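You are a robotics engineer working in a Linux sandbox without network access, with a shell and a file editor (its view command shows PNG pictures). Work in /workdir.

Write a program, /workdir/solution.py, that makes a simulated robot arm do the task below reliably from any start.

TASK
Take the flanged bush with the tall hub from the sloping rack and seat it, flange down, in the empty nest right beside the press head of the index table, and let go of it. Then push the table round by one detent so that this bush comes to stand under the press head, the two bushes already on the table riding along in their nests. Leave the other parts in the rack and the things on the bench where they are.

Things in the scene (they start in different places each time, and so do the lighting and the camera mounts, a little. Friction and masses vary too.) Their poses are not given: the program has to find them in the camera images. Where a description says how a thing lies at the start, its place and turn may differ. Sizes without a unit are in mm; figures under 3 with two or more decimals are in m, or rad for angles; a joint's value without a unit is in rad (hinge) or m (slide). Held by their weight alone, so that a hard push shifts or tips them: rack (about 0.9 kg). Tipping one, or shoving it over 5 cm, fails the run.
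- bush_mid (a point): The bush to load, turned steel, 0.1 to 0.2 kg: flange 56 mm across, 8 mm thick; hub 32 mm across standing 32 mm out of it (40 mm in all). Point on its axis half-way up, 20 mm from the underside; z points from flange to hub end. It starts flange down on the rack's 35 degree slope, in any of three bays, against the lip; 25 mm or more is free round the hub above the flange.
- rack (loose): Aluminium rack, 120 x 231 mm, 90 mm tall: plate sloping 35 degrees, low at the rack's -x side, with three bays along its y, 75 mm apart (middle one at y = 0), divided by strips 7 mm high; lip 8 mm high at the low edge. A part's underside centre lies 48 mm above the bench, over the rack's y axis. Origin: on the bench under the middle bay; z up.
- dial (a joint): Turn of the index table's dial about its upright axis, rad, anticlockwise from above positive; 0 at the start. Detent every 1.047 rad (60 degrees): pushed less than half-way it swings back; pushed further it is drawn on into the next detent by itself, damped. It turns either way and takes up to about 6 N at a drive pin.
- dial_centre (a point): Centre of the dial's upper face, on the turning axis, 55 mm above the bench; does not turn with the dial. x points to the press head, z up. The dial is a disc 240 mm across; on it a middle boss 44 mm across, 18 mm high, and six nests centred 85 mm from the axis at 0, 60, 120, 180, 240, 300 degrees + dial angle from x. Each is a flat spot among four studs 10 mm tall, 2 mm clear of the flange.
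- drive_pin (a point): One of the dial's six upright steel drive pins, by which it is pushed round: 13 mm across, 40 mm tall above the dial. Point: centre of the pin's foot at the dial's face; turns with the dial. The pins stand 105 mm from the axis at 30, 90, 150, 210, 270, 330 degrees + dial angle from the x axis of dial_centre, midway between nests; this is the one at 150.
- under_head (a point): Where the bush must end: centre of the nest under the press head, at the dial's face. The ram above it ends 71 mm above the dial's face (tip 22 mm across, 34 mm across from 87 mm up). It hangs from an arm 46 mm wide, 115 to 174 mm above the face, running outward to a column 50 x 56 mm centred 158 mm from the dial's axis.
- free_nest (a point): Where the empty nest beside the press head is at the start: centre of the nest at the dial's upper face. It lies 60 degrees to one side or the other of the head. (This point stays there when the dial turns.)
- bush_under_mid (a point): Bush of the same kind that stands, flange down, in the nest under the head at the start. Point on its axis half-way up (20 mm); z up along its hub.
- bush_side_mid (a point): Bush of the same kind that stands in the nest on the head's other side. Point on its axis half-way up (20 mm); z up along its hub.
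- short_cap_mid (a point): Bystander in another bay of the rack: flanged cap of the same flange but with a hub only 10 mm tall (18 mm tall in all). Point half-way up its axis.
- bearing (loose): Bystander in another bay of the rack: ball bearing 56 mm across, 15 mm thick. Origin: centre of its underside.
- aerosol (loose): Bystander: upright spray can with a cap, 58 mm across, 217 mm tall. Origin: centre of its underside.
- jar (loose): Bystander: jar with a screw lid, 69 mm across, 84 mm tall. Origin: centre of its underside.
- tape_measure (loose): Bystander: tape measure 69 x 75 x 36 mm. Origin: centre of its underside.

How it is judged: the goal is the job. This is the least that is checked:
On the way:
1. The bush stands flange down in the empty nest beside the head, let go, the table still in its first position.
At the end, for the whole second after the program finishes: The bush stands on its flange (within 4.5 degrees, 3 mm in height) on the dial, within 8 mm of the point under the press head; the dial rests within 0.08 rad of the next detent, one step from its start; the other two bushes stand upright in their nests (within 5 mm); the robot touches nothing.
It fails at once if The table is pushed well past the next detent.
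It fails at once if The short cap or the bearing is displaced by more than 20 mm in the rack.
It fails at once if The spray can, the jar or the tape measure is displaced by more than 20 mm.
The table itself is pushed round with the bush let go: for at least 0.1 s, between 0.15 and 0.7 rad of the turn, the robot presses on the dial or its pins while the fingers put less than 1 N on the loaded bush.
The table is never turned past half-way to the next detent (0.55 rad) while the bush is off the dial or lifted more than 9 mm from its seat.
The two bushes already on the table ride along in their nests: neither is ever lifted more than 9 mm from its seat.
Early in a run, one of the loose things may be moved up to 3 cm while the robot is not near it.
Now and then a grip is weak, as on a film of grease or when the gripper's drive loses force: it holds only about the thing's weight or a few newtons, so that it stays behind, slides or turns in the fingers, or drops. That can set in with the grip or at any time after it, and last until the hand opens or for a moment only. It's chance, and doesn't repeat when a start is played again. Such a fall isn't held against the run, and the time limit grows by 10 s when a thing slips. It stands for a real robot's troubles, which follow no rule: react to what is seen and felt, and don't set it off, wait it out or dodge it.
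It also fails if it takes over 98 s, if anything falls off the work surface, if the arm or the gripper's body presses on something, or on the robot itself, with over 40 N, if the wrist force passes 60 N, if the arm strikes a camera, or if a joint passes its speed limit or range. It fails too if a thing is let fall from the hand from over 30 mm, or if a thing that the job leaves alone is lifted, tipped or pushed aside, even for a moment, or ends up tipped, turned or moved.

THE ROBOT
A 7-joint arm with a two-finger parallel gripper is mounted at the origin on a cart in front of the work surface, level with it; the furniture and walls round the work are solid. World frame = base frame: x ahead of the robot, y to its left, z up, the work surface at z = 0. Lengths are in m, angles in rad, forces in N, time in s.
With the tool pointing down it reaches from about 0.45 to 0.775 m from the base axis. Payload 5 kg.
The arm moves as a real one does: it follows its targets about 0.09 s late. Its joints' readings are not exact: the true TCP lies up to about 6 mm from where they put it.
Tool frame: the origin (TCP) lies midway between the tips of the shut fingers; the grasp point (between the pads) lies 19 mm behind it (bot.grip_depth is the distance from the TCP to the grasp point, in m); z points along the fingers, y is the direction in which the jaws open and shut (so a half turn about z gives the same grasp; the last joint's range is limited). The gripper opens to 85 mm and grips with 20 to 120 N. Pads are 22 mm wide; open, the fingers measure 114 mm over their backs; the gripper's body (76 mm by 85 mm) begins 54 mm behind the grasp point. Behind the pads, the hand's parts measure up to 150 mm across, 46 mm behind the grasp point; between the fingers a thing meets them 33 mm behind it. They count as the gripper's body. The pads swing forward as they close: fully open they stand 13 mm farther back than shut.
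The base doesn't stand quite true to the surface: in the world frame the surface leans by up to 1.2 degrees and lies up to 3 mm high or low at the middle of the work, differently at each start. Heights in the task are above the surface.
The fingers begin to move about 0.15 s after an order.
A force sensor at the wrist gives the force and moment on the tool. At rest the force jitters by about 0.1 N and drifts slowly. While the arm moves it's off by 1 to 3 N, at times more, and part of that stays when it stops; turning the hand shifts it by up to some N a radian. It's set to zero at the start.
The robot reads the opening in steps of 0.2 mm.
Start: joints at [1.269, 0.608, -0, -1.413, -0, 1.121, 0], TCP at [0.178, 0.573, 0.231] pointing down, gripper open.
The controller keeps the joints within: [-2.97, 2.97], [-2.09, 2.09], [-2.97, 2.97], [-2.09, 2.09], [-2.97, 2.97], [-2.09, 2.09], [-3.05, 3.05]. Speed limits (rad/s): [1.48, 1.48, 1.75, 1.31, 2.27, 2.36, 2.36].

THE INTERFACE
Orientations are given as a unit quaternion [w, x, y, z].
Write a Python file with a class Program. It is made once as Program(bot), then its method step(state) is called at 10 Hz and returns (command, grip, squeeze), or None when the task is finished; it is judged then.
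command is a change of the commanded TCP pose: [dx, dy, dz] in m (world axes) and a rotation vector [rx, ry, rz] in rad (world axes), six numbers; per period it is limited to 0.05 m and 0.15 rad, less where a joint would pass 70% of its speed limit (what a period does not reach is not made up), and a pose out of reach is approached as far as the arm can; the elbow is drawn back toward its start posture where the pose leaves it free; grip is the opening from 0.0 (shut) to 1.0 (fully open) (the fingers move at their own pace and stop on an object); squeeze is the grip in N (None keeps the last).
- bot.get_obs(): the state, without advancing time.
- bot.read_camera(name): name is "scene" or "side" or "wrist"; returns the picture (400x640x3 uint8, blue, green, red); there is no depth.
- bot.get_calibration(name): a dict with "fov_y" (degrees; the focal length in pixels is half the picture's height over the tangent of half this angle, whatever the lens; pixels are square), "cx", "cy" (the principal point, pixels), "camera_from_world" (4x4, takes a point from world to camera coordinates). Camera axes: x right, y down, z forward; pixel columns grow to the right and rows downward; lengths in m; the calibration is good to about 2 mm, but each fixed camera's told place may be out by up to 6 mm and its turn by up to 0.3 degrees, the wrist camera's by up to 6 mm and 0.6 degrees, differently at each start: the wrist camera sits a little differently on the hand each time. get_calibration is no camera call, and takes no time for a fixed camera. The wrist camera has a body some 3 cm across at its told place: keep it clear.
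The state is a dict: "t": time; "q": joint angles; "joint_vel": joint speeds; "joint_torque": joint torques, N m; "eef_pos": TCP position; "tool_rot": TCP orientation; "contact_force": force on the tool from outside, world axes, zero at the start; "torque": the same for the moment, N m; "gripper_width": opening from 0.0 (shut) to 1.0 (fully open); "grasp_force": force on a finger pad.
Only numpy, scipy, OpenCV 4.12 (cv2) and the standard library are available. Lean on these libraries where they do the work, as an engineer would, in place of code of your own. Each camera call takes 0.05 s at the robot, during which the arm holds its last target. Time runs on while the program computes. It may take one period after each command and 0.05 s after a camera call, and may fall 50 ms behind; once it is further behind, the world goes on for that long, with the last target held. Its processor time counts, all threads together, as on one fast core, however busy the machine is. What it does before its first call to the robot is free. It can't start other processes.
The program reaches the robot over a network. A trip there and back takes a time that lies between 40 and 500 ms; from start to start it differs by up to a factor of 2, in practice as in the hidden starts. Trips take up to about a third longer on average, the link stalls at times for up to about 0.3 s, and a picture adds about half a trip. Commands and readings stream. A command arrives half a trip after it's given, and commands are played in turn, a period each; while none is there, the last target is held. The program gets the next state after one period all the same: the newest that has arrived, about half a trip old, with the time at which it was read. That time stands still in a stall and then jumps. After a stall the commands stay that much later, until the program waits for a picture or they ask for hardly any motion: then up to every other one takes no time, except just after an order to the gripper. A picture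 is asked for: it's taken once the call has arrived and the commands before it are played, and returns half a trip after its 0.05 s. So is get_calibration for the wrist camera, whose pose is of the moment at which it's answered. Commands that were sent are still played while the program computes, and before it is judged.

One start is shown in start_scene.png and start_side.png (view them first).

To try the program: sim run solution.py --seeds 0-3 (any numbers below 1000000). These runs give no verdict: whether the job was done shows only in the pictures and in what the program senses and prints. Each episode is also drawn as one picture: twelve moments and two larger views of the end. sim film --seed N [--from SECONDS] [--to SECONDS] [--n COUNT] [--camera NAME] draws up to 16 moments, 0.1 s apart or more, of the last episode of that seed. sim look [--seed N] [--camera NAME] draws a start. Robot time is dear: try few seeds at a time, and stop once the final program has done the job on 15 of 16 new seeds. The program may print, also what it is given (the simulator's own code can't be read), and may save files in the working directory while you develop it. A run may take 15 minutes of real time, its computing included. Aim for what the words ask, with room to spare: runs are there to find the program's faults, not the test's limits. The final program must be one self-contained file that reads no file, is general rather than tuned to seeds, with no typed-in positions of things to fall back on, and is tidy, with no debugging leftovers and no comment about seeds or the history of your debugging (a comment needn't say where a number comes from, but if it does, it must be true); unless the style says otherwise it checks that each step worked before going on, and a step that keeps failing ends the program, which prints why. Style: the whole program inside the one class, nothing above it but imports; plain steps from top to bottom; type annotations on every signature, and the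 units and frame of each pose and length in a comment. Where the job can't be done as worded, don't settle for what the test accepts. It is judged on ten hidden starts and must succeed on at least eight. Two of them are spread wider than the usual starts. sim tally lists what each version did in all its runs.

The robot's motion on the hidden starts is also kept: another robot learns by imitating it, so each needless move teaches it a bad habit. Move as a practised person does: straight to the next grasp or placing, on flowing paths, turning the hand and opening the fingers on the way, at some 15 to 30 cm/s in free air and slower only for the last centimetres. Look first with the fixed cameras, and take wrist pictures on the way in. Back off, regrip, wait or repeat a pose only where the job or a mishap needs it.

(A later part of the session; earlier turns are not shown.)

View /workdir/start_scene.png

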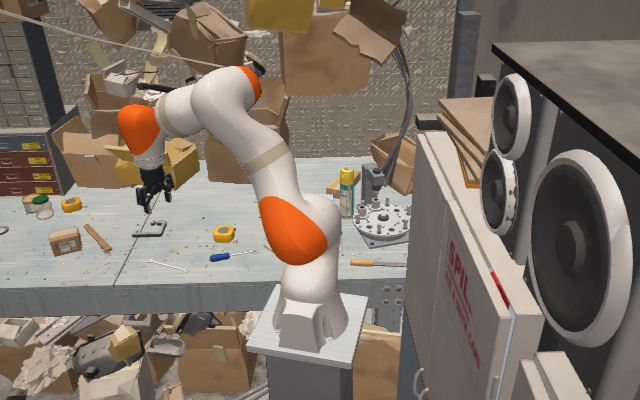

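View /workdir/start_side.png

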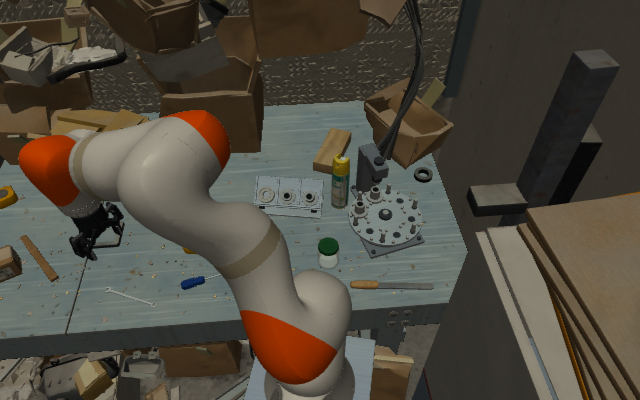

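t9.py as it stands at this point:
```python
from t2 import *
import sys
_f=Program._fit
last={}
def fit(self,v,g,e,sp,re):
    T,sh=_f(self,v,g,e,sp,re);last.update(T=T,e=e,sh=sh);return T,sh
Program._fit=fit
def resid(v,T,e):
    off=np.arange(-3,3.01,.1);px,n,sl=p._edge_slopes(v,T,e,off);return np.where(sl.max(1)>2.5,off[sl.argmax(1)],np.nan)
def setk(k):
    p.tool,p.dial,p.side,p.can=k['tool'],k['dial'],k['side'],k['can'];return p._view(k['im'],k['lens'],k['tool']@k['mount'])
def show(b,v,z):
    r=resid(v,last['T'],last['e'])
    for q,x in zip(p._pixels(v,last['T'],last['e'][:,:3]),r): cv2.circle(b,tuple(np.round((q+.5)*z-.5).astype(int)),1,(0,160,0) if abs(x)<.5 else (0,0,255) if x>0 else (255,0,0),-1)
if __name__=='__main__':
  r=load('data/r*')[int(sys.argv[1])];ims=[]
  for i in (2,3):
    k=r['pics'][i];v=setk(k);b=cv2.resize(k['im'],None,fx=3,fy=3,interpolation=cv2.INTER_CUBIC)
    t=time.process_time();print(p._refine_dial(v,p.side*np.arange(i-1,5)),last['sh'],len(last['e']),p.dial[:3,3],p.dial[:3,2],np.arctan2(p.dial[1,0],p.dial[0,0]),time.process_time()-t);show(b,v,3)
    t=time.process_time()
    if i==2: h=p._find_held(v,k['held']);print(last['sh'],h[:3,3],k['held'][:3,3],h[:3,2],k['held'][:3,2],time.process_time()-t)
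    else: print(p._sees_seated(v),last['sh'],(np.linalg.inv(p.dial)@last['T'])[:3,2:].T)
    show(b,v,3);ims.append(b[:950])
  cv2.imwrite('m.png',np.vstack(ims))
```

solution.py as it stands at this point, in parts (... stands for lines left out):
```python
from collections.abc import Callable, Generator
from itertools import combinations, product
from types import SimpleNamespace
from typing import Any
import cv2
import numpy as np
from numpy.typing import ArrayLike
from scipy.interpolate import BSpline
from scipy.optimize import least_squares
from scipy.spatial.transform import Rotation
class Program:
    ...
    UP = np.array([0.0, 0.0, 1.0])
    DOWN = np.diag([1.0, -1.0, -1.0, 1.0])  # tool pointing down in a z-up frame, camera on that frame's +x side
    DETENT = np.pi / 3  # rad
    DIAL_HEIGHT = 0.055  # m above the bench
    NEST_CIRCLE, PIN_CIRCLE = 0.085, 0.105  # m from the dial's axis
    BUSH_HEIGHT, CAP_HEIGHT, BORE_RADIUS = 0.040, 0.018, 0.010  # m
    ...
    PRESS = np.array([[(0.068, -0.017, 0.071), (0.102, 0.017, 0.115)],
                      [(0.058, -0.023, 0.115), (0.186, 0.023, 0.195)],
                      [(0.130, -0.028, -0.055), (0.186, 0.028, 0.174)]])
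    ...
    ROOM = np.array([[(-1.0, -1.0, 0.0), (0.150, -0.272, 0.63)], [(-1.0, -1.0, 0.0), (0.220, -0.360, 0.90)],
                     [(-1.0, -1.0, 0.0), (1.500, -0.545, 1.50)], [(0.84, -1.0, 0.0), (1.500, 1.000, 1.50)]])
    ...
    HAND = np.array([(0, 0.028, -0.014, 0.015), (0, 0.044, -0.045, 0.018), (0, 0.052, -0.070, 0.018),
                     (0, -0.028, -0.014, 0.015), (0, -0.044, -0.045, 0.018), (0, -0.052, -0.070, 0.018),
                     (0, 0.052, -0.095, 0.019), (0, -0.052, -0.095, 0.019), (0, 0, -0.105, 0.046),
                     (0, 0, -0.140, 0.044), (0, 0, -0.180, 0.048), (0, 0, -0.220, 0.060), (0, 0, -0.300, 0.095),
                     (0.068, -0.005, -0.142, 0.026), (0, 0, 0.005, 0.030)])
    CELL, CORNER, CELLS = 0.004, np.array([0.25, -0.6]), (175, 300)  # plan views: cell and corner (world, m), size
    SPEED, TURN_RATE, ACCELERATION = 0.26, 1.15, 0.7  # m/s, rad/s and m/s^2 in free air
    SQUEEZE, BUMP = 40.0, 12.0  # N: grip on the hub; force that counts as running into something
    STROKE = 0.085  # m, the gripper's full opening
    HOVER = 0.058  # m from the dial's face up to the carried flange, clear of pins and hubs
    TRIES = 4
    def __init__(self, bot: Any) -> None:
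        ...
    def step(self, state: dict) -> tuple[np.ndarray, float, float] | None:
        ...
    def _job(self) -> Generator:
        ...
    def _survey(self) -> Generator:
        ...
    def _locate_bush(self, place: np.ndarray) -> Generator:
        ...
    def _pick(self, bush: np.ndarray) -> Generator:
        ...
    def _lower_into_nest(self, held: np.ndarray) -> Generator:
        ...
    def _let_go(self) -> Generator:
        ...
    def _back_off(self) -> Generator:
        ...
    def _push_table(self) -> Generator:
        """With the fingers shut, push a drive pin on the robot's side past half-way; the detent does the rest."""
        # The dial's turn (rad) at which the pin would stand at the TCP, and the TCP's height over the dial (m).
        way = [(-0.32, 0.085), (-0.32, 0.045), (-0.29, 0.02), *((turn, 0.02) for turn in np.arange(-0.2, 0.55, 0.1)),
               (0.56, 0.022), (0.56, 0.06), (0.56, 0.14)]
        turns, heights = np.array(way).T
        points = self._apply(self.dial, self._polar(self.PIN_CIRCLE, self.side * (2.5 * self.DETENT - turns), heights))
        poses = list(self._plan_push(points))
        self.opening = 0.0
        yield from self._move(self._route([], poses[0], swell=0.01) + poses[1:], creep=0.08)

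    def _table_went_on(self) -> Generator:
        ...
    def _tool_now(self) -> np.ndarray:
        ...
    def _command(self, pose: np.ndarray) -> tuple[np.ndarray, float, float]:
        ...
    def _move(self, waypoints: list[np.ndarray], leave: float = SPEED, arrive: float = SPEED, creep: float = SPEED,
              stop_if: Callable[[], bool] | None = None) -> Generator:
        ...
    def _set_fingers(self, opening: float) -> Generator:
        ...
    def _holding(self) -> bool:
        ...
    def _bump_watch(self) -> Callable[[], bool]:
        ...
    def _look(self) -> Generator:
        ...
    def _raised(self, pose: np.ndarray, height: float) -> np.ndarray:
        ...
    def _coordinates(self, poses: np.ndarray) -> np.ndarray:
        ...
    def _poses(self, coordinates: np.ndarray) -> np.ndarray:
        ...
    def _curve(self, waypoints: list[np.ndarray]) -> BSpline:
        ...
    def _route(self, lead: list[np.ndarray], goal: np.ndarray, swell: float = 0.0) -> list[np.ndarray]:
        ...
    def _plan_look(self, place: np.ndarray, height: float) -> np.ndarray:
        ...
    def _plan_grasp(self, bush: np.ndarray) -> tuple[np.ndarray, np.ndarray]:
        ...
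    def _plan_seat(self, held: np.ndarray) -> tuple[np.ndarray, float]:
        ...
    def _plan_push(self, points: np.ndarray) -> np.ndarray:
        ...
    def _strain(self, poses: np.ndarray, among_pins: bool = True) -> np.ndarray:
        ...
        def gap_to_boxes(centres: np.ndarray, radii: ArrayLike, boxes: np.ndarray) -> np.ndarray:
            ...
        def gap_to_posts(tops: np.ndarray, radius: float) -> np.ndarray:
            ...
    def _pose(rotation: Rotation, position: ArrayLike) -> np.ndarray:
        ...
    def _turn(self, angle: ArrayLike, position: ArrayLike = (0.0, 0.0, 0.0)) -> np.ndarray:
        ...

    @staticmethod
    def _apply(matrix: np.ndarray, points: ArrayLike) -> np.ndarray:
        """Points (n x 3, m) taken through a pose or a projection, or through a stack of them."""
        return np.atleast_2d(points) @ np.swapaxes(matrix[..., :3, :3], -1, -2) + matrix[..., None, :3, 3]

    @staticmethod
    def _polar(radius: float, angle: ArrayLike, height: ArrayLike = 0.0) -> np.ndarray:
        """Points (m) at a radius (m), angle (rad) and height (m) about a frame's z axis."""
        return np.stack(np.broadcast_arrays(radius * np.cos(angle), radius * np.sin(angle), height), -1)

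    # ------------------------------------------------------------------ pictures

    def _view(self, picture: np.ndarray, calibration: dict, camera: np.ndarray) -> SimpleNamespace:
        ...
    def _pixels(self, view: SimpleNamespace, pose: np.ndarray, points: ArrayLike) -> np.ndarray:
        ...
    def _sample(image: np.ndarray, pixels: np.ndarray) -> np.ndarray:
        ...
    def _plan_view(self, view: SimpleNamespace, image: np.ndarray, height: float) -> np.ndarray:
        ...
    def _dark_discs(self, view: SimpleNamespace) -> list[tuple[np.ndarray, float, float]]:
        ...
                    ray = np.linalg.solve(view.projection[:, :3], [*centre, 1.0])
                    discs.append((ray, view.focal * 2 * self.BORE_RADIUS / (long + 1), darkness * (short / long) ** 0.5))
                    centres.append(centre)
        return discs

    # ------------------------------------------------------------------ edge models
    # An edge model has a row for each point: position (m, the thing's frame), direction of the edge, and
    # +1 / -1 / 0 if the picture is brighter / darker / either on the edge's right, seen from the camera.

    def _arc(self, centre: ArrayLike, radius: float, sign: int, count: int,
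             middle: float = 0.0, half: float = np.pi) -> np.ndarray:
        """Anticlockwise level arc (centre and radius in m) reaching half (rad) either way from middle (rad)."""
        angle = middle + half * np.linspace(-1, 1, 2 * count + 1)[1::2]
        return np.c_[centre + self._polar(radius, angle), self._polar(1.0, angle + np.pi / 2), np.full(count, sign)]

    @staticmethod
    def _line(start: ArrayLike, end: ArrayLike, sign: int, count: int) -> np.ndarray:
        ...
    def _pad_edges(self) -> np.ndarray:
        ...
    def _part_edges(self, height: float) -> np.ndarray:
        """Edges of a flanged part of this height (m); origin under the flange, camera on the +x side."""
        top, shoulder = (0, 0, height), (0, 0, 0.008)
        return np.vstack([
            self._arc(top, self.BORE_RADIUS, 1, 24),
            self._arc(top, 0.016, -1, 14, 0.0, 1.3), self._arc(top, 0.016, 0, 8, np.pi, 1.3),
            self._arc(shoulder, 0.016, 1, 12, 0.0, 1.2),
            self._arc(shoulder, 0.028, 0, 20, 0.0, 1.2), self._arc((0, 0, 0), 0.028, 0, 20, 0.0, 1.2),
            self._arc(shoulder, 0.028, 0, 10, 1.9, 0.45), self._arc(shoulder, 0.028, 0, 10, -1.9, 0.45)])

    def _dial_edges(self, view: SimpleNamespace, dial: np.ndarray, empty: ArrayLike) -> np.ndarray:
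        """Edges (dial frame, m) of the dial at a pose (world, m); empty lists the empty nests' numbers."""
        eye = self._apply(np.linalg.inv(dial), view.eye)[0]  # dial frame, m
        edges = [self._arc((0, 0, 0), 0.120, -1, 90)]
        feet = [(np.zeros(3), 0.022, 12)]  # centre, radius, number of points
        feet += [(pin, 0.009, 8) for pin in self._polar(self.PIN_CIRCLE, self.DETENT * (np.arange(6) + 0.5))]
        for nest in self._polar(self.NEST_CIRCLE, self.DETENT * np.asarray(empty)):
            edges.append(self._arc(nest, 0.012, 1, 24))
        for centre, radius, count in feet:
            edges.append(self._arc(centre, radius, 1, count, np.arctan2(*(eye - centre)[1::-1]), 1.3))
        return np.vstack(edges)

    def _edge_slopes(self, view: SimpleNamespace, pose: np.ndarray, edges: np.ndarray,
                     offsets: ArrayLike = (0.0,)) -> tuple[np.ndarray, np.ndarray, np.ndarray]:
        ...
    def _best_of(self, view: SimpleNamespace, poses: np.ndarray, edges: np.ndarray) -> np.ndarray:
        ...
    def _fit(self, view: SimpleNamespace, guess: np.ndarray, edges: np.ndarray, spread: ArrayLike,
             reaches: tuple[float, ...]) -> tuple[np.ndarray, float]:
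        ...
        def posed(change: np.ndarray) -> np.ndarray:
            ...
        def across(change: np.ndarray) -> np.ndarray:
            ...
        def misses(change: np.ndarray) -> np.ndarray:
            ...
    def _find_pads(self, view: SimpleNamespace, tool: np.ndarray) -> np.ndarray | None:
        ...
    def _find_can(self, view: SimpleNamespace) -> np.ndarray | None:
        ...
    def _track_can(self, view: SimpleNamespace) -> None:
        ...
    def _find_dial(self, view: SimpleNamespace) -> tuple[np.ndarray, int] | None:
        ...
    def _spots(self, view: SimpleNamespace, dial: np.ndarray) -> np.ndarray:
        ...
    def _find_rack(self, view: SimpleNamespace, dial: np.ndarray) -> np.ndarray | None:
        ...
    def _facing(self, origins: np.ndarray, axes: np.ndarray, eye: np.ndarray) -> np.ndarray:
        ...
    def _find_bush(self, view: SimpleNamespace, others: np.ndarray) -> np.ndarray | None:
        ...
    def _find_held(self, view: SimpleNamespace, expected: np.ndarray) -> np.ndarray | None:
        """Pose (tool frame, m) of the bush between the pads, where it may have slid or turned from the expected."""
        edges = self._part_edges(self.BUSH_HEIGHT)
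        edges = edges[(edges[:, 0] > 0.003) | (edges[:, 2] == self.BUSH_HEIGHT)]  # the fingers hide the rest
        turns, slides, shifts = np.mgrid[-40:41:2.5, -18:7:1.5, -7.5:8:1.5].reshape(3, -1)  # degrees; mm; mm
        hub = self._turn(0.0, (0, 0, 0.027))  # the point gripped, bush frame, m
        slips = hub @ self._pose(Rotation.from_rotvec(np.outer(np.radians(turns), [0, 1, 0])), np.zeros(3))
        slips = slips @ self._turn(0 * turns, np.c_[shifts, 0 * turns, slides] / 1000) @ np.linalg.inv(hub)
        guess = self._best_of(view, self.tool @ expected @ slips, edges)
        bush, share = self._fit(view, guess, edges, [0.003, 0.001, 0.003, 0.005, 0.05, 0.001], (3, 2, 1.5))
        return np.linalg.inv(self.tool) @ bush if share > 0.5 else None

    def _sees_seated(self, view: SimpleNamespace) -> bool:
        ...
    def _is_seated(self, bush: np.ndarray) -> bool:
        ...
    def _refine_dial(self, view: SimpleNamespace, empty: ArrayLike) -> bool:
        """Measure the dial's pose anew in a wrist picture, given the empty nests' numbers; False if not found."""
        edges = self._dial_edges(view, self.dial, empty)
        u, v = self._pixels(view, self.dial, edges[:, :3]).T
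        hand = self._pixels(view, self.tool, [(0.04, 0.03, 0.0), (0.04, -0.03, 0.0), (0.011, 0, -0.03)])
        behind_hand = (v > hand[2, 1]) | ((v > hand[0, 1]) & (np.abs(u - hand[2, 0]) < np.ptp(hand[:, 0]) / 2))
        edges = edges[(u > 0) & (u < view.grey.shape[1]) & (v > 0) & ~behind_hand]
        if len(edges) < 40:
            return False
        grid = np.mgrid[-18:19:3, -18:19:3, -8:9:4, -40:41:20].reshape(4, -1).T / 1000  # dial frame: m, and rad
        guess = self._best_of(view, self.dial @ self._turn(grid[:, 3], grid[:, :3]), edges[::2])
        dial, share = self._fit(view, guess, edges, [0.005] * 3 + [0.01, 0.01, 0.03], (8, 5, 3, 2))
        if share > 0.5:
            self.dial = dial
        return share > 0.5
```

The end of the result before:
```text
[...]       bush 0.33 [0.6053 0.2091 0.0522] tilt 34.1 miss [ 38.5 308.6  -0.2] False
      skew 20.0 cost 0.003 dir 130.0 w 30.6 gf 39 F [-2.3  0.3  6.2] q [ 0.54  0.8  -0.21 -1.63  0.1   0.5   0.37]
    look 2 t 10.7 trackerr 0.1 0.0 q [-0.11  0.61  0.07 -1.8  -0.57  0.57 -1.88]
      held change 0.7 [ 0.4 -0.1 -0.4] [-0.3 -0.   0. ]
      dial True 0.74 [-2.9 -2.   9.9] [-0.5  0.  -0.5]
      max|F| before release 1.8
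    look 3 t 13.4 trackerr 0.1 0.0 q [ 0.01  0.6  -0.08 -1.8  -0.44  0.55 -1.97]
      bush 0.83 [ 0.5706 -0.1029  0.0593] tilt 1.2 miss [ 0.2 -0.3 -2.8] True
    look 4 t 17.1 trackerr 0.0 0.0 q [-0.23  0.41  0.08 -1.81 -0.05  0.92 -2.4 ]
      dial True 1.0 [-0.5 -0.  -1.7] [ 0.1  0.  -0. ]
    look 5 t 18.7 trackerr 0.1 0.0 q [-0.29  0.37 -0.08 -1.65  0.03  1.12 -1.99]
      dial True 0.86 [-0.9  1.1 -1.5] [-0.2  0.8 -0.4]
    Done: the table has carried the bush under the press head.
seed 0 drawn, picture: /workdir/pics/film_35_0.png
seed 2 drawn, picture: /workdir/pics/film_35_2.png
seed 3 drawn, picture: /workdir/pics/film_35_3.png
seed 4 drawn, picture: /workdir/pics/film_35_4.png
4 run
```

```bash
cd /workdir; sed -i "s/{s.t0:.2f}/{s.t0:.5f}/" mkdev.py; cat > t10.py <<'E'
from t9 import *
RR=load('data/r*')[1:];ims=[]
for r in RR:
    row=[]
    for i in (1,2,4):
        k=r['pics'][i];v=setk(k);b=k['im'].copy()
        if i==4: p._refine_dial(v,p.side*np.arange(1,4));show(b,v,1);print(p._spots(v,p.dial).round(2),p.side)
        row.append(b)
    ims.append(np.hstack(row))
cv2.imwrite('m.png',np.vstack(ims))
E
python3 t10.py
```

View /workdir/m.png

```text
[0.   0.   0.64 0.64 0.   0.  ] 1
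[0.   0.   0.58 0.59 0.   0.  ] 1
[0.   0.64 0.63 0.64 0.   0.  ] 1
```

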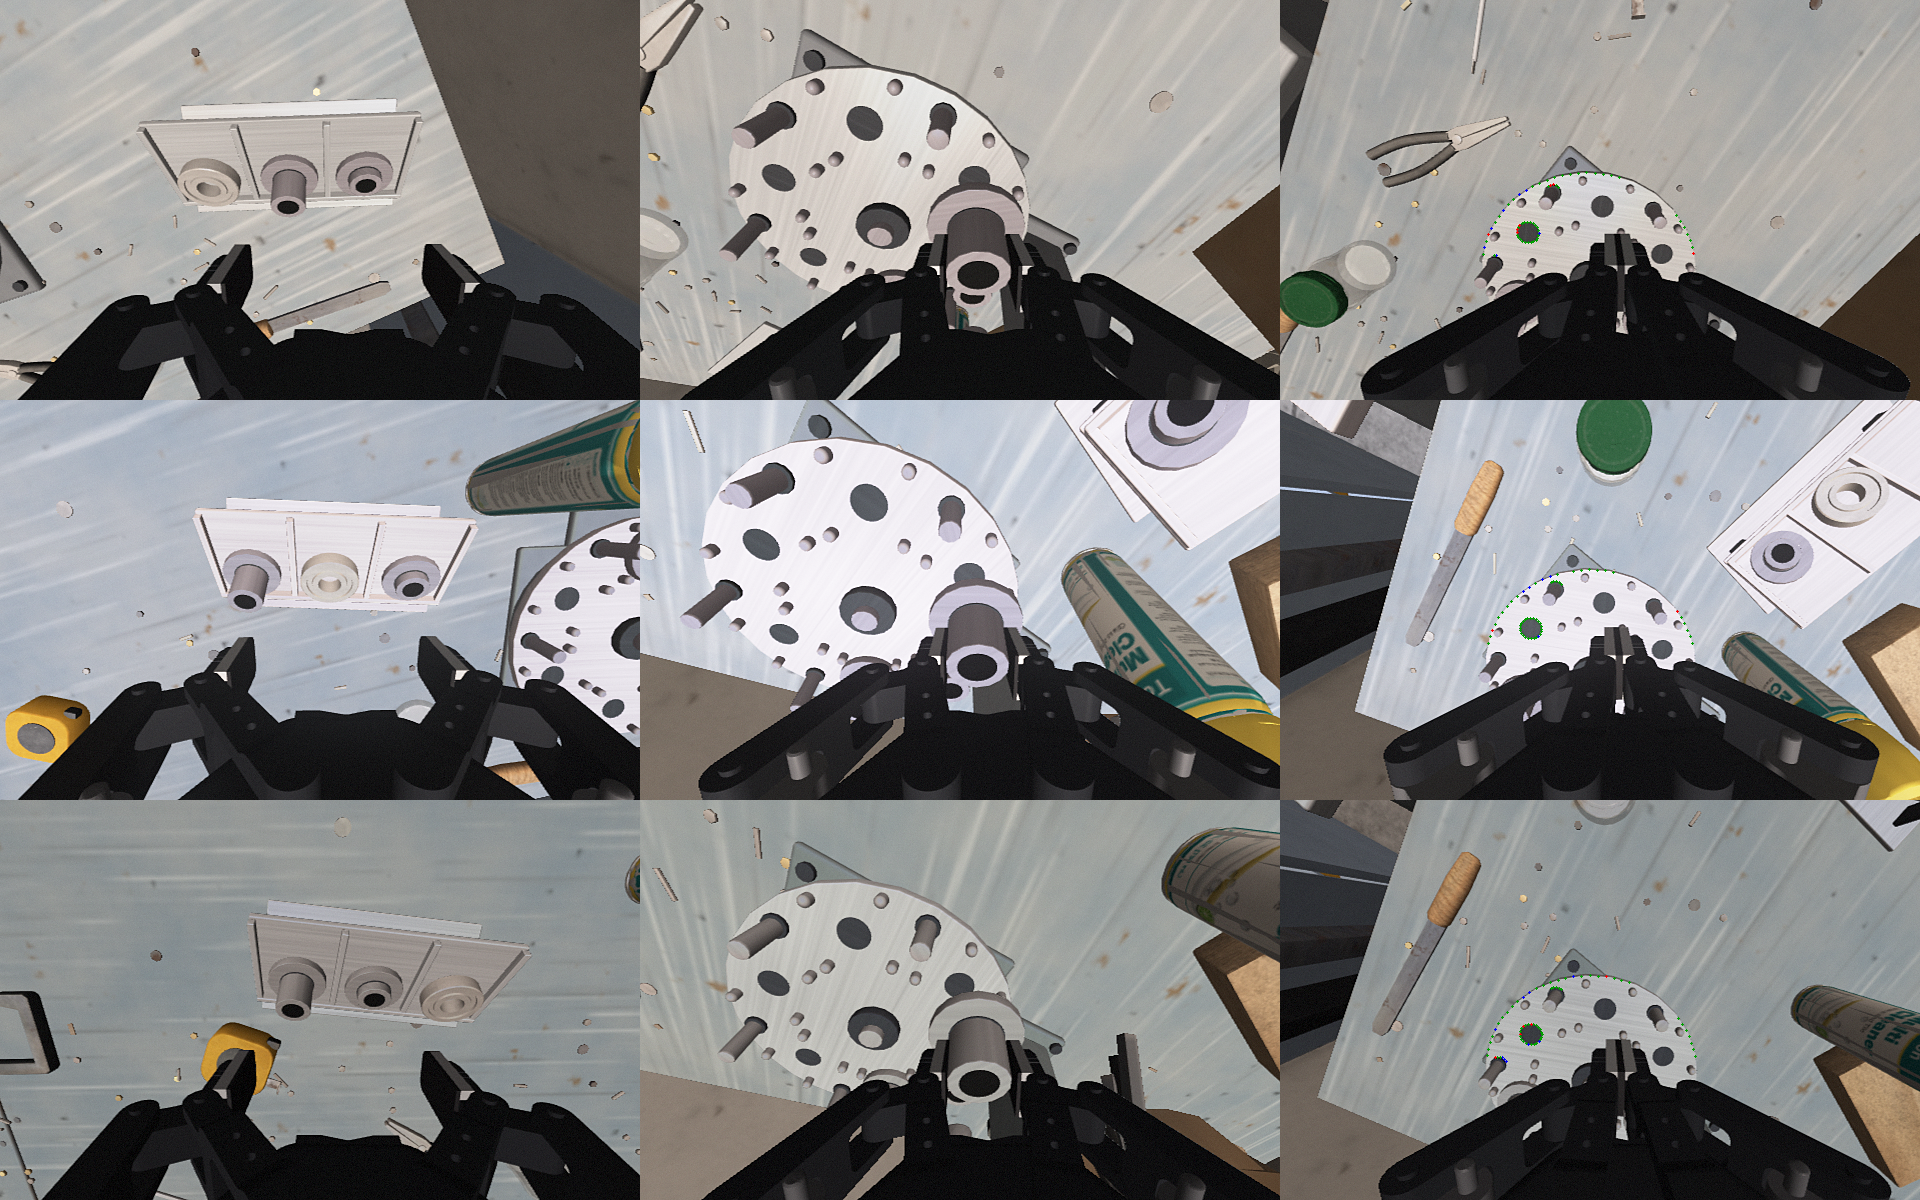

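```bash
cd /workdir; cat > t11.py <<'E'
from t9 import *
from scipy.optimize import least_squares
RR=load('data/r*')
names='rim spot spotz collar boss bore borez hub hubtopz hubbase fl flz flb flfar'.split()
g0=np.array([119.4,12,0,8.5,21.5,10,40,16,40,16,28,8,28,28])
def dial_e(g,eye,empty):
    g=g/1e3;E=[p._arc((0,0,0),g[0],-1,90)]
    for n in p._polar(.085,p.DETENT*np.asarray(empty),g[2]): E.append(p._arc(n,g[1],1,24))
    for c,r,n in [(np.zeros(3),g[4],12)]+[(q,g[3],8) for q in p._polar(.105,p.DETENT*(np.arange(6)+.5))]:
        E.append(p._arc(c,r,1,n,np.arctan2(*(eye-c)[1::-1]),1.3))
    return np.vstack(E)
def bush_e(g):
    g=g/1e3;s=(0,0,g[11])
    return np.vstack([p._arc((0,0,g[6]),g[5],1,24),p._arc((0,0,g[8]),g[7],-1,14,0,1.3),p._arc(s,g[9],1,12,0,1.2),p._arc(s,g[10],0,20,0,1.2),p._arc((0,0,0),g[12],0,20,0,1.2),p._arc(s,g[13],0,10,1.9,.45),p._arc(s,g[13],0,10,-1.9,.45)])
def obs(v,T,e):
    off=np.arange(-2,2.01,.5);px,n,sl=p._edge_slopes(v,T,e,off);k=sl[:,1:-1].argmax(1);i=np.arange(len(e));a,b,c=sl[i,k],sl[i,k+1],sl[i,k+2]
    sh=off[k+1]+.5*np.clip((c-a)/(2*np.maximum(2*b-a-c,1e-3)),-1,1)
    return px+sh[:,None]*n,n,(b>3)&(px[:,1]<265)
O=[]
for r in RR:
    k=r['pics'][3];v=setk(k);emp=p.side*np.arange(2,5);p._refine_dial(v,emp);p._sees_seated(v);B=last['T'];Dl=p.dial
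    eye=p._apply(np.linalg.inv(Dl),v.eye)[0];b=np.linalg.inv(Dl)@B
    O.append((v,Dl,eye,emp,obs(v,Dl,dial_e(g0,eye,emp)),b[:2,3],np.arctan2(b[1,0],b[0,0]),obs(v,B,bush_e(g0))))
def res(x,free):
    g=g0.copy();g[free]+=x[:len(free)];R_=[x[:len(free)]*.5];x=x[len(free):].reshape(-1,8)
    for (v,Dl,eye,emp,od,xy,a,ob),y in zip(O,x):
        T=Dl@p._pose(R.from_rotvec(y[3:6]/100),y[:3]/1e3);B=T@p._turn(a,np.r_[xy+y[6:]/1e3,0])
        for X,e,o in ((T,dial_e(g,eye,emp),od),(B,bush_e(g),ob)): R_.append(((p._pixels(v,X,e[:,:3])-o[0])*o[1]).sum(1)[o[2]])
    return np.concatenate(R_)
for free in (list(range(14)),[0,1,3,4,5,7,9,10,12,13]):
    r=least_squares(res,np.zeros(len(free)+8*len(O)),args=(free,),loss='cauchy',f_scale=.5)
    print({names[f]:round(float(g0[f]+x),2) for f,x in zip(free,r.x)},np.median(abs(r.fun)))
    print(r.x[len(free):].reshape(-1,8).round(1))
E
python3 t11.py
```

```text
{'rim': 119.08, 'spot': 11.91, 'spotz': 0.28, 'collar': 8.29, 'boss': 20.74, 'bore': 10.01, 'borez': 39.84, 'hub': 15.34, 'hubtopz': 38.99, 'hubbase': 16.45, 'fl': 27.71, 'flz': 7.26, 'flb': 27.62, 'flfar': 27.72} 0.15392775401227715
[[ 0.1 -1.3  0.5 -0.4  0.2 -0.1 -0.5  0.6]
 [ 0.   1.   0.1  0.5  1.1 -0.  -0.6 -0.1]
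 [-0.1  0.8 -0.1 -0.1  1.1  0.  -0.8 -0.1]
 [-0.   0.8 -0.3  0.3  1.2 -0.1 -0.4 -0. ]]
{'rim': 119.08, 'spot': 11.91, 'collar': 8.4, 'boss': 20.87, 'bore': 9.98, 'hub': 15.76, 'hubbase': 16.59, 'fl': 27.81, 'flb': 27.4, 'flfar': 27.45} 0.1593682550070336
[[ 0.1 -1.3  0.6 -0.3  0.3 -0.1 -0.8  0.1]
 [ 0.   1.   0.3  0.5  1.  -0.  -0.7  0.2]
 [-0.1  0.8  0.1 -0.   1.1  0.  -1.   0.2]
 [-0.   0.8 -0.1  0.3  1.2 -0.  -0.6  0.3]]
```

```bash
cd /workdir; python3 - <<'E'
s=open('solution.py').read()
def sub(a,b,new):
    global s
    i=s.index(a);j=s.index(b,i) if b else len(s)
    s=s[:i]+new+s[j:]
def rep(a,b):
    global s
    assert s.count(a)==1,a
    s=s.replace(a,b)
sub("        top, shoulder =","    def _dial_edges",'''        hub, shoulder = (0, 0, height - 0.001), (0, 0, 0.0073)
        return np.vstack([
            self._arc((0, 0, height - 0.0002), self.BORE_RADIUS, 1, 24),
            self._arc(hub, 0.0154, -1, 14, 0.0, 1.3), self._arc(shoulder, 0.0164, 1, 12, 0.0, 1.2),
            self._arc(shoulder, 0.0277, 0, 20, 0.0, 1.2), self._arc((0, 0, 0), 0.0277, 0, 20, 0.0, 1.2),
            self._arc(shoulder, 0.0277, 0, 10, 1.9, 0.45), self._arc(shoulder, 0.0277, 0, 10, -1.9, 0.45)])

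''')
rep("0.120, -1, 90)","0.1191, -1, 60)");rep("(np.zeros(3), 0.022, 12)]  # centre, radius, number of points","(np.zeros(3), 0.0208, 12)]  # boss and pins: centre, radius, number of points")
rep("(pin, 0.009, 8)","(pin, 0.0083, 8)");rep("np.asarray(empty)):","np.asarray(empty), 0.0003):");rep("nest, 0.012, 1, 24","nest, 0.0119, 1, 24")
rep("(edges[:, 2] == self.BUSH_HEIGHT)","(edges[:, 2] > 0.02)")
rep("seen from the camera.\n","seen from the camera.\n    # Sizes are those of the edges as they show in pictures, where chamfers shift them by up to a millimetre.\n")
rep('''        hand = self._pixels(view, self.tool, [(0.04, 0.03, 0.0), (0.04, -0.03, 0.0), (0.011, 0, -0.03)])
''','''        front, half = (0.036, 0.03) if self._holding() else (0.013, self.opening / 2 + 0.016)  # tool frame, m
        hand = self._pixels(view, self.tool, [(front, half, 0.0), (front, -half, 0.0), (0.011, 0, -0.03)])
''')
sub("        # The dial's turn (rad) at which","        poses = list(",'''        # Each point: the dial's turn (rad) that would bring the pin there, its radius and its height over the dial (m).
        way_in = [(-0.32, self.PIN_CIRCLE, 0.085), (-0.32, self.PIN_CIRCLE, 0.045), (-0.29, self.PIN_CIRCLE, 0.02)]
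        push = [(turn, self.PIN_CIRCLE, 0.02) for turn in np.linspace(-0.2, 0.56, 9)]
        way_out = [(0.56, self.PIN_CIRCLE, 0.06), (0.56, 0.065, 0.14)]
        turns, radii, heights = np.array(way_in + push + way_out).T
        points = self._apply(self.dial, self._polar(radii, self.side * (2.5 * self.DETENT - turns), heights))
''')
rep("def _polar(radius: float,","def _polar(radius: ArrayLike,")
open('solution.py','w').write(s)
E
python3 mkdev.py; sim run dev.py --seeds 5-12 | grep -v -e drawn -e printed
```

```text
seed 5: ran (19.63 s, 1.11 s of it while the program computed)
  peaks (forces smoothed over 0.04 s; joint_speed as a share of its limit): {'wrist_N': 56.54, 'joint_speed': 0.59}
    /workdir/data/r1799218907.00950.pkl
    look 0 t 3.4 trackerr 0.0 0.0 q [ 0.73  0.12 -0.34 -1.99  0.07  0.71 -0.06]
    look 1 t 6.3 trackerr 0.1 0.0 q [-0.11  0.77 -0.31 -1.31  0.24  1.1  -0.54]
      bush 1.0 [ 0.6367 -0.2227  0.045 ] tilt 35.0 miss [  67.4 -493.9  -13.1] False
      skew 20.0 cost 0.0 dir -120.0 w 30.6 gf 39 F [-1.3 -0.2  4.6] q [-0.36  0.86 -0.05 -1.52  0.31  0.55 -0.73]
    look 2 t 11.4 trackerr 0.1 0.0 q [ 0.47  0.64 -0.17 -1.73  0.62  0.62  1.9 ]
      held change 0.98 [ 0.7 -0.1 -0.2] [-0.1  0.1  0. ]
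      dial True 0.97 [0.7 1.  1. ] [ 0.9  0.  -0.1]
      max|F| before release 2.6
    look 3 t 14.3 trackerr 0.1 0.0 q [ 0.31  0.64  0.04 -1.73  0.45  0.55  2.02]
      bush 0.95 [0.5448 0.2679 0.0607] tilt 0.3 miss [-0.4 -0.2 -0.2] True
    look 4 t 18.1 trackerr 0.0 0.0 q [ 0.55  0.53 -0.04 -1.63  0.05  0.97  2.36]
      dial True 0.98 [-0.3 -1.6  0.2] [ 0.2 -0.2  0.3]
    Done: the table has carried the bush under the press head.
seed 6: ran (19.79 s, 1.11 s of it while the program computed)
  peaks (forces smoothed over 0.04 s; joint_speed as a share of its limit): {'wrist_N': 8.47, 'joint_speed': 0.66}
    /workdir/data/r1799218906.97954.pkl
    look 0 t 3.4 trackerr 0.0 0.0 q [ 0.72  0.15 -0.33 -1.93  0.06  0.9  -0.06]
    look 1 t 5.6 trackerr 0.1 0.0 q [ 0.63  0.84 -0.15 -1.15  0.13  1.16  0.1 ]
      bush 0.93 [0.5801 0.3958 0.0555] tilt 33.8 miss [112.3 587.1  -1.7] False
      skew 20.0 cost 0.0 dir -120.0 w 30.4 gf 39 F [-1.1 -0.6  4.7] q [ 0.71  0.89 -0.13 -1.42  0.05  0.61  0.26]
    look 2 t 11.4 trackerr 0.1 0.0 q [-0.36  0.83 -0.21 -1.37  0.57  1.1   1.08]
      held change 0.99 [-0.3  0.  -0.9] [ 0.1 -0.1  0. ]
      dial True 0.94 [-9.6 -0.   5. ] [0.6 0.4 0. ]
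      max|F| before release 2.5
    look 3 t 14.3 trackerr 0.1 0.0 q [-0.51  0.82  0.02 -1.38  0.39  1.05  1.18]
      bush 0.95 [ 0.5812 -0.2035  0.0602] tilt 0.3 miss [-0.2  0.3 -0.2] True
    look 4 t 18.3 trackerr 0.0 0.0 q [-0.34  0.54 -0.07 -1.61  0.05  1.    1.64]
      dial True 0.97 [-1.   0.6 -0.2] [ 0.2 -0.2  0.2]
    Done: the table has carried the bush under the press head.
seed 7: stopped at 17.12 s: the force at the wrist passed 60 N (17.12 s, 0.96 s of it while the program computed)
  peaks (forces smoothed over 0.04 s; joint_speed as a share of its limit): {'wrist_N': 60.03, 'joint_speed': 0.59}
    /workdir/data/r1799218906.94267.pkl
    look 0 t 3.6 trackerr 0.0 0.0 q [ 0.71  0.12 -0.31 -1.99  0.06  0.71 -0.06]
    look 1 t 6.3 trackerr 0.0 0.0 q [ 0.08  0.49 -0.39 -1.8   0.23  0.89 -0.24]
      bush 0.99 [ 0.5077 -0.0818  0.0486] tilt 35.3 miss [ -60.9 -300.1  -10.7] False
      skew 25.0 cost 0.0 dir -120.0 w 30.6 gf 39 F [-4.  -0.2  9.9] q [-0.03  0.63 -0.16 -1.99  0.3   0.36 -0.33]
    look 2 t 11.4 trackerr 0.1 0.0 q [ 0.33  0.66 -0.17 -1.72  0.79  0.58  1.75]
      held change 0.99 [ 0.7  0.  -0.7] [-0.   0.4 -0. ]
      dial True 0.94 [2.4 2.9 3.4] [ 1.4 -0.6  0. ]
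      max|F| before release 1.8
    look 3 t 14.4 trackerr 0.1 0.0 q [ 0.15  0.66  0.08 -1.72  0.59  0.5   1.88]
      bush 0.96 [0.591  0.2165 0.0625] tilt 0.3 miss [-0.3  0.2  0.1] True
seed 8: ran (20.48 s, 1.03 s of it while the program computed)
  peaks (forces smoothed over 0.04 s; joint_speed as a share of its limit): {'wrist_N': 8.62, 'joint_speed': 0.7}
    /workdir/data/r1799218907.07120.pkl
    look 0 t 3.7 trackerr 0.0 0.0 q [ 0.74  0.15 -0.35 -1.93  0.07  0.9  -0.06]
    look 1 t 5.9 trackerr 0.0 0.0 q [ 0.67  0.79 -0.25 -1.25  0.19  1.12  0.55]
      bush 0.95 [0.5873 0.3672 0.0503] tilt 34.6 miss [ 60.5 635.3  -6.7] False
      skew 20.0 cost 0.0 dir -120.0 w 30.6 gf 39 F [-1.5  1.2  4.3] q [ 0.82  0.93 -0.27 -1.37  0.02  0.7   0.91]
    look 2 t 11.9 trackerr 1.2 0.1 q [-0.48  0.93 -0.14 -1.17  0.5   1.17  1.15]
      held change 0.99 [-0.2 -0.1 -0.2] [ 0.   0.4 -0. ]
      dial True 0.92 [1.2 5.  3.7] [ 0.3  0.4 -0.3]
      max|F| before release 2.6
    look 3 t 15.0 trackerr 0.1 0.0 q [-0.58  0.93  0.05 -1.17  0.33  1.13  1.26]
      bush 0.94 [ 0.616  -0.2651  0.0591] tilt 0.4 miss [-0.6  0.4 -0.6] True
    look 4 t 18.9 trackerr 0.4 0.0 q [-0.41  0.65 -0.05 -1.42  0.04  1.07  1.66]
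      dial True 0.98 [-1.1  1.  -0.6] [ 0.2 -0.1  0.1]
    Done: the table has carried the bush under the press head.
seed 9: ran (23.18 s, 1.33 s of it while the program computed)
  peaks (forces smoothed over 0.04 s; joint_speed as a share of its limit): {'wrist_N': 42.25, 'joint_speed': 0.66}
    /workdir/data/r1799218932.04767.pkl
    look 0 t 3.7 trackerr 0.0 0.0 q [ 0.74  0.12 -0.34 -1.99  0.07  0.71 -0.06]
    look 1 t 6.6 trackerr 0.1 0.0 q [-0.05  0.5  -0.41 -1.79  0.25  0.9  -0.87]
    look 2 t 8.5 trackerr 0.0 0.0 q [-0.12  0.34 -0.32 -1.66  0.11  1.17 -0.76]
      bush 0.93 [ 0.4756 -0.1477  0.0516] tilt 35.2 miss [ -28.4 -411.    -4.1] False
      skew 20.0 cost 0.0 dir -120.0 w 30.6 gf 39 F [-2.7 -0.4  7.5] q [-0.46  0.62  0.01 -2.02  0.59  0.4  -1.11]
    look 3 t 14.4 trackerr 0.1 0.0 q [ 0.59  0.64 -0.31 -1.76  0.73  0.59  1.97]
      held change 0.96 [0.  0.  1.4] [ 0.1  0.6 -0. ]
      dial True 0.95 [-1.2  0.1  1. ] [-0.4  0.8 -0. ]
      max|F| before release 2.2
    look 4 t 17.7 trackerr 0.1 0.0 q [ 0.4   0.64 -0.06 -1.74  0.45  0.54  2.19]
      bush 0.98 [0.5423 0.2581 0.0569] tilt 0.4 miss [-0.7 -0.6  0.1] True
    look 5 t 21.6 trackerr 0.0 0.0 q [ 0.58  0.56 -0.07 -1.59  0.05  1.01  2.52]
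      dial True 0.98 [-0.2 -1.8 -0. ] [-0.1 -0.2  0.3]
    Done: the table has carried the bush under the press head.
seed 10: ran (19.33 s, 0.97 s of it while the program computed)
  peaks (forces smoothed over 0.04 s; joint_speed as a share of its limit): {'wrist_N': 8.63, 'joint_speed': 0.57}
    /workdir/data/r1799218934.28429.pkl
    look 0 t 3.2 trackerr 0.0 0.0 q [ 0.7   0.14 -0.31 -1.93  0.06  0.9  -0.05]
    look 1 t 5.1 trackerr 0.0 0.0 q [ 0.63  0.55 -0.13 -1.66  0.08  0.93 -0.33]
      bush 0.91 [0.4261 0.3425 0.0565] tilt 34.5 miss [-203.7  499.9   -1.4] False
      skew 20.0 cost 0.0 dir -120.0 w 30.6 gf 39 F [-1.8 -1.6  7. ] q [ 0.68  0.63 -0.03 -1.95  0.15  0.3  -0.24]
    look 2 t 11.1 trackerr 0.1 0.0 q [-0.22  0.77 -0.35 -1.55  0.74  0.96  1.25]
      held change 0.98 [-0.5 -0.1 -0.7] [-0.  -0.1 -0. ]
      dial True 0.94 [4.1 1.9 6.1] [ 0.1 -0.  -0.3]
      max|F| before release 2.6
    look 3 t 13.9 trackerr 0.1 0.0 q [-0.43  0.74 -0.04 -1.54  0.5   0.87  1.41]
      bush 0.95 [ 0.5841 -0.1735  0.0582] tilt 0.2 miss [-0.4 -0.1 -0.1] True
    look 4 t 17.9 trackerr 0.0 0.0 q [-0.22  0.52 -0.1  -1.65  0.07  0.98  2.03]
      dial True 0.99 [-1.4 -0.4 -0.3] [-0.  -0.   0.3]
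    Done: the table has carried the bush under the press head.
seed 11: ran (20.37 s, 1.07 s of it while the program computed)
  peaks (forces smoothed over 0.04 s; joint_speed as a share of its limit): {'wrist_N': 8.35, 'joint_speed': 0.62}
    /workdir/data/r1799218936.31444.pkl
    look 0 t 3.6 trackerr 0.0 0.0 q [ 0.72  0.15 -0.33 -1.93  0.06  0.9  -0.06]
    look 1 t 6.0 trackerr 0.0 0.0 q [ 0.77  0.68 -0.3  -1.47  0.22  1.03  1.04]
      bush 0.53 [0.4783 0.2592 0.0461] tilt 34.5 miss [-217.1  369.7  -10.9] False
      skew 20.0 cost 0.0 dir 120.0 w 30.6 gf 39 F [-2.3  0.1  7.3] q [ 0.89  0.74 -0.32 -1.82 -0.05  0.51  1.25]
    look 2 t 11.3 trackerr 0.1 0.0 q [-0.14  0.69  0.04 -1.62 -0.52  0.77 -1.55]
      held change 0.98 [ 1.2  0.1 -1.1] [ 0.2 -0.3 -0. ]
      dial True 0.92 [-4.3 -8.4 -0.5] [-0.2 -0.8 -0.6]
      max|F| before release 2.2
    look 3 t 14.6 trackerr 0.1 0.0 q [-0.03  0.69 -0.12 -1.65 -0.41  0.7  -1.61]
      bush 0.96 [ 0.5778 -0.1634  0.058 ] tilt 0.1 miss [-0.3  0.2  0.2] True
    look 4 t 18.8 trackerr 0.0 0.0 q [-0.35  0.49  0.07 -1.71 -0.04  0.92 -2.24]
      dial True 0.98 [-0.9  0.3  0.6] [-0.   0.  -0.4]
    Done: the table has carried the bush under the press head.
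seed 12: ran (31.08 s, 1.62 s of it while the program computed)
  peaks (forces smoothed over 0.04 s; joint_speed as a share of its limit): {'wrist_N': 24.51, 'joint_speed': 0.7}
    /workdir/data/r1799218938.09218.pkl
    look 0 t 3.8 trackerr 0.0 0.0 q [ 0.7   0.14 -0.3  -1.93  0.06  0.9  -0.05]
    look 1 t 6.3 trackerr 0.0 0.0 q [ 0.13  0.39 -0.4  -1.95  0.2   0.83 -0.32]
      bush 0.25 [ 0.4622 -0.0552  0.0519] tilt 35.5 miss [-356.   -93.2   -5.6] False
      skew 35.0 cost 0.0 dir 120.0 w 30.6 gf 39 F [-3.2  0.2  9.4] q [ 0.11  0.62 -0.27 -1.99  0.3   0.56 -0.15]
    The bush has slipped out of the fingers.
      max|F| before release 10.2
    look 2 t 11.3 trackerr 0.0 0.0 q [ 0.04  0.39 -0.17 -1.93  0.09  0.83 -0.48]
      bush 0.28 [ 0.4623 -0.0512  0.0518] tilt 35.5 miss [-352.4  -91.5   -5.7] False
      skew 35.0 cost 0.0 dir 120.0 w 30.6 gf 39 F [-3.3  1.1  9.7] q [ 0.07  0.62 -0.21 -1.99  0.23  0.55 -0.08]
    look 3 t 18.0 trackerr 0.1 0.0 q [ 0.83  0.62 -0.2  -1.91 -1.12  0.26 -1.47]
      held change 0.98 [ 1.  -0.  -0.7] [ 0.  -0.2 -0. ]
      dial True 0.93 [-0.1 -2.1  2. ] [-1.1 -0.  -0.2]
      max|F| before release 2.3
    look 4 t 21.3 trackerr 0.1 0.0 q [ 1.    0.67 -0.41 -1.91 -0.97  0.17 -1.54]
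      bush 0.93 [0.5394 0.3041 0.0571] tilt 0.4 miss [-0.1  0.  -0.3] True
    look 5 t 25.3 trackerr 47.6 11.6 q [ 0.5   0.57  0.07 -1.64 -0.25  0.78 -2.35]
      dial True 0.82 [-0.8  0.2  0.8] [-0.1  0.1  0.4]
      bush 0.93 [0.5381 0.3028 0.0572] tilt 0.6 miss [-0.5  0.1 -0.8] True
    The table swung back.
    look 6 t 29.5 trackerr 0.0 0.0 q [ 0.41  0.57  0.03 -1.57 -0.04  0.99 -2.57]
      dial True 0.98 [ 0.1 -0.2 -0.1] [-0.2  0.1 -0.5]
    Done: the table has carried the bush under the press head.
8 run
```

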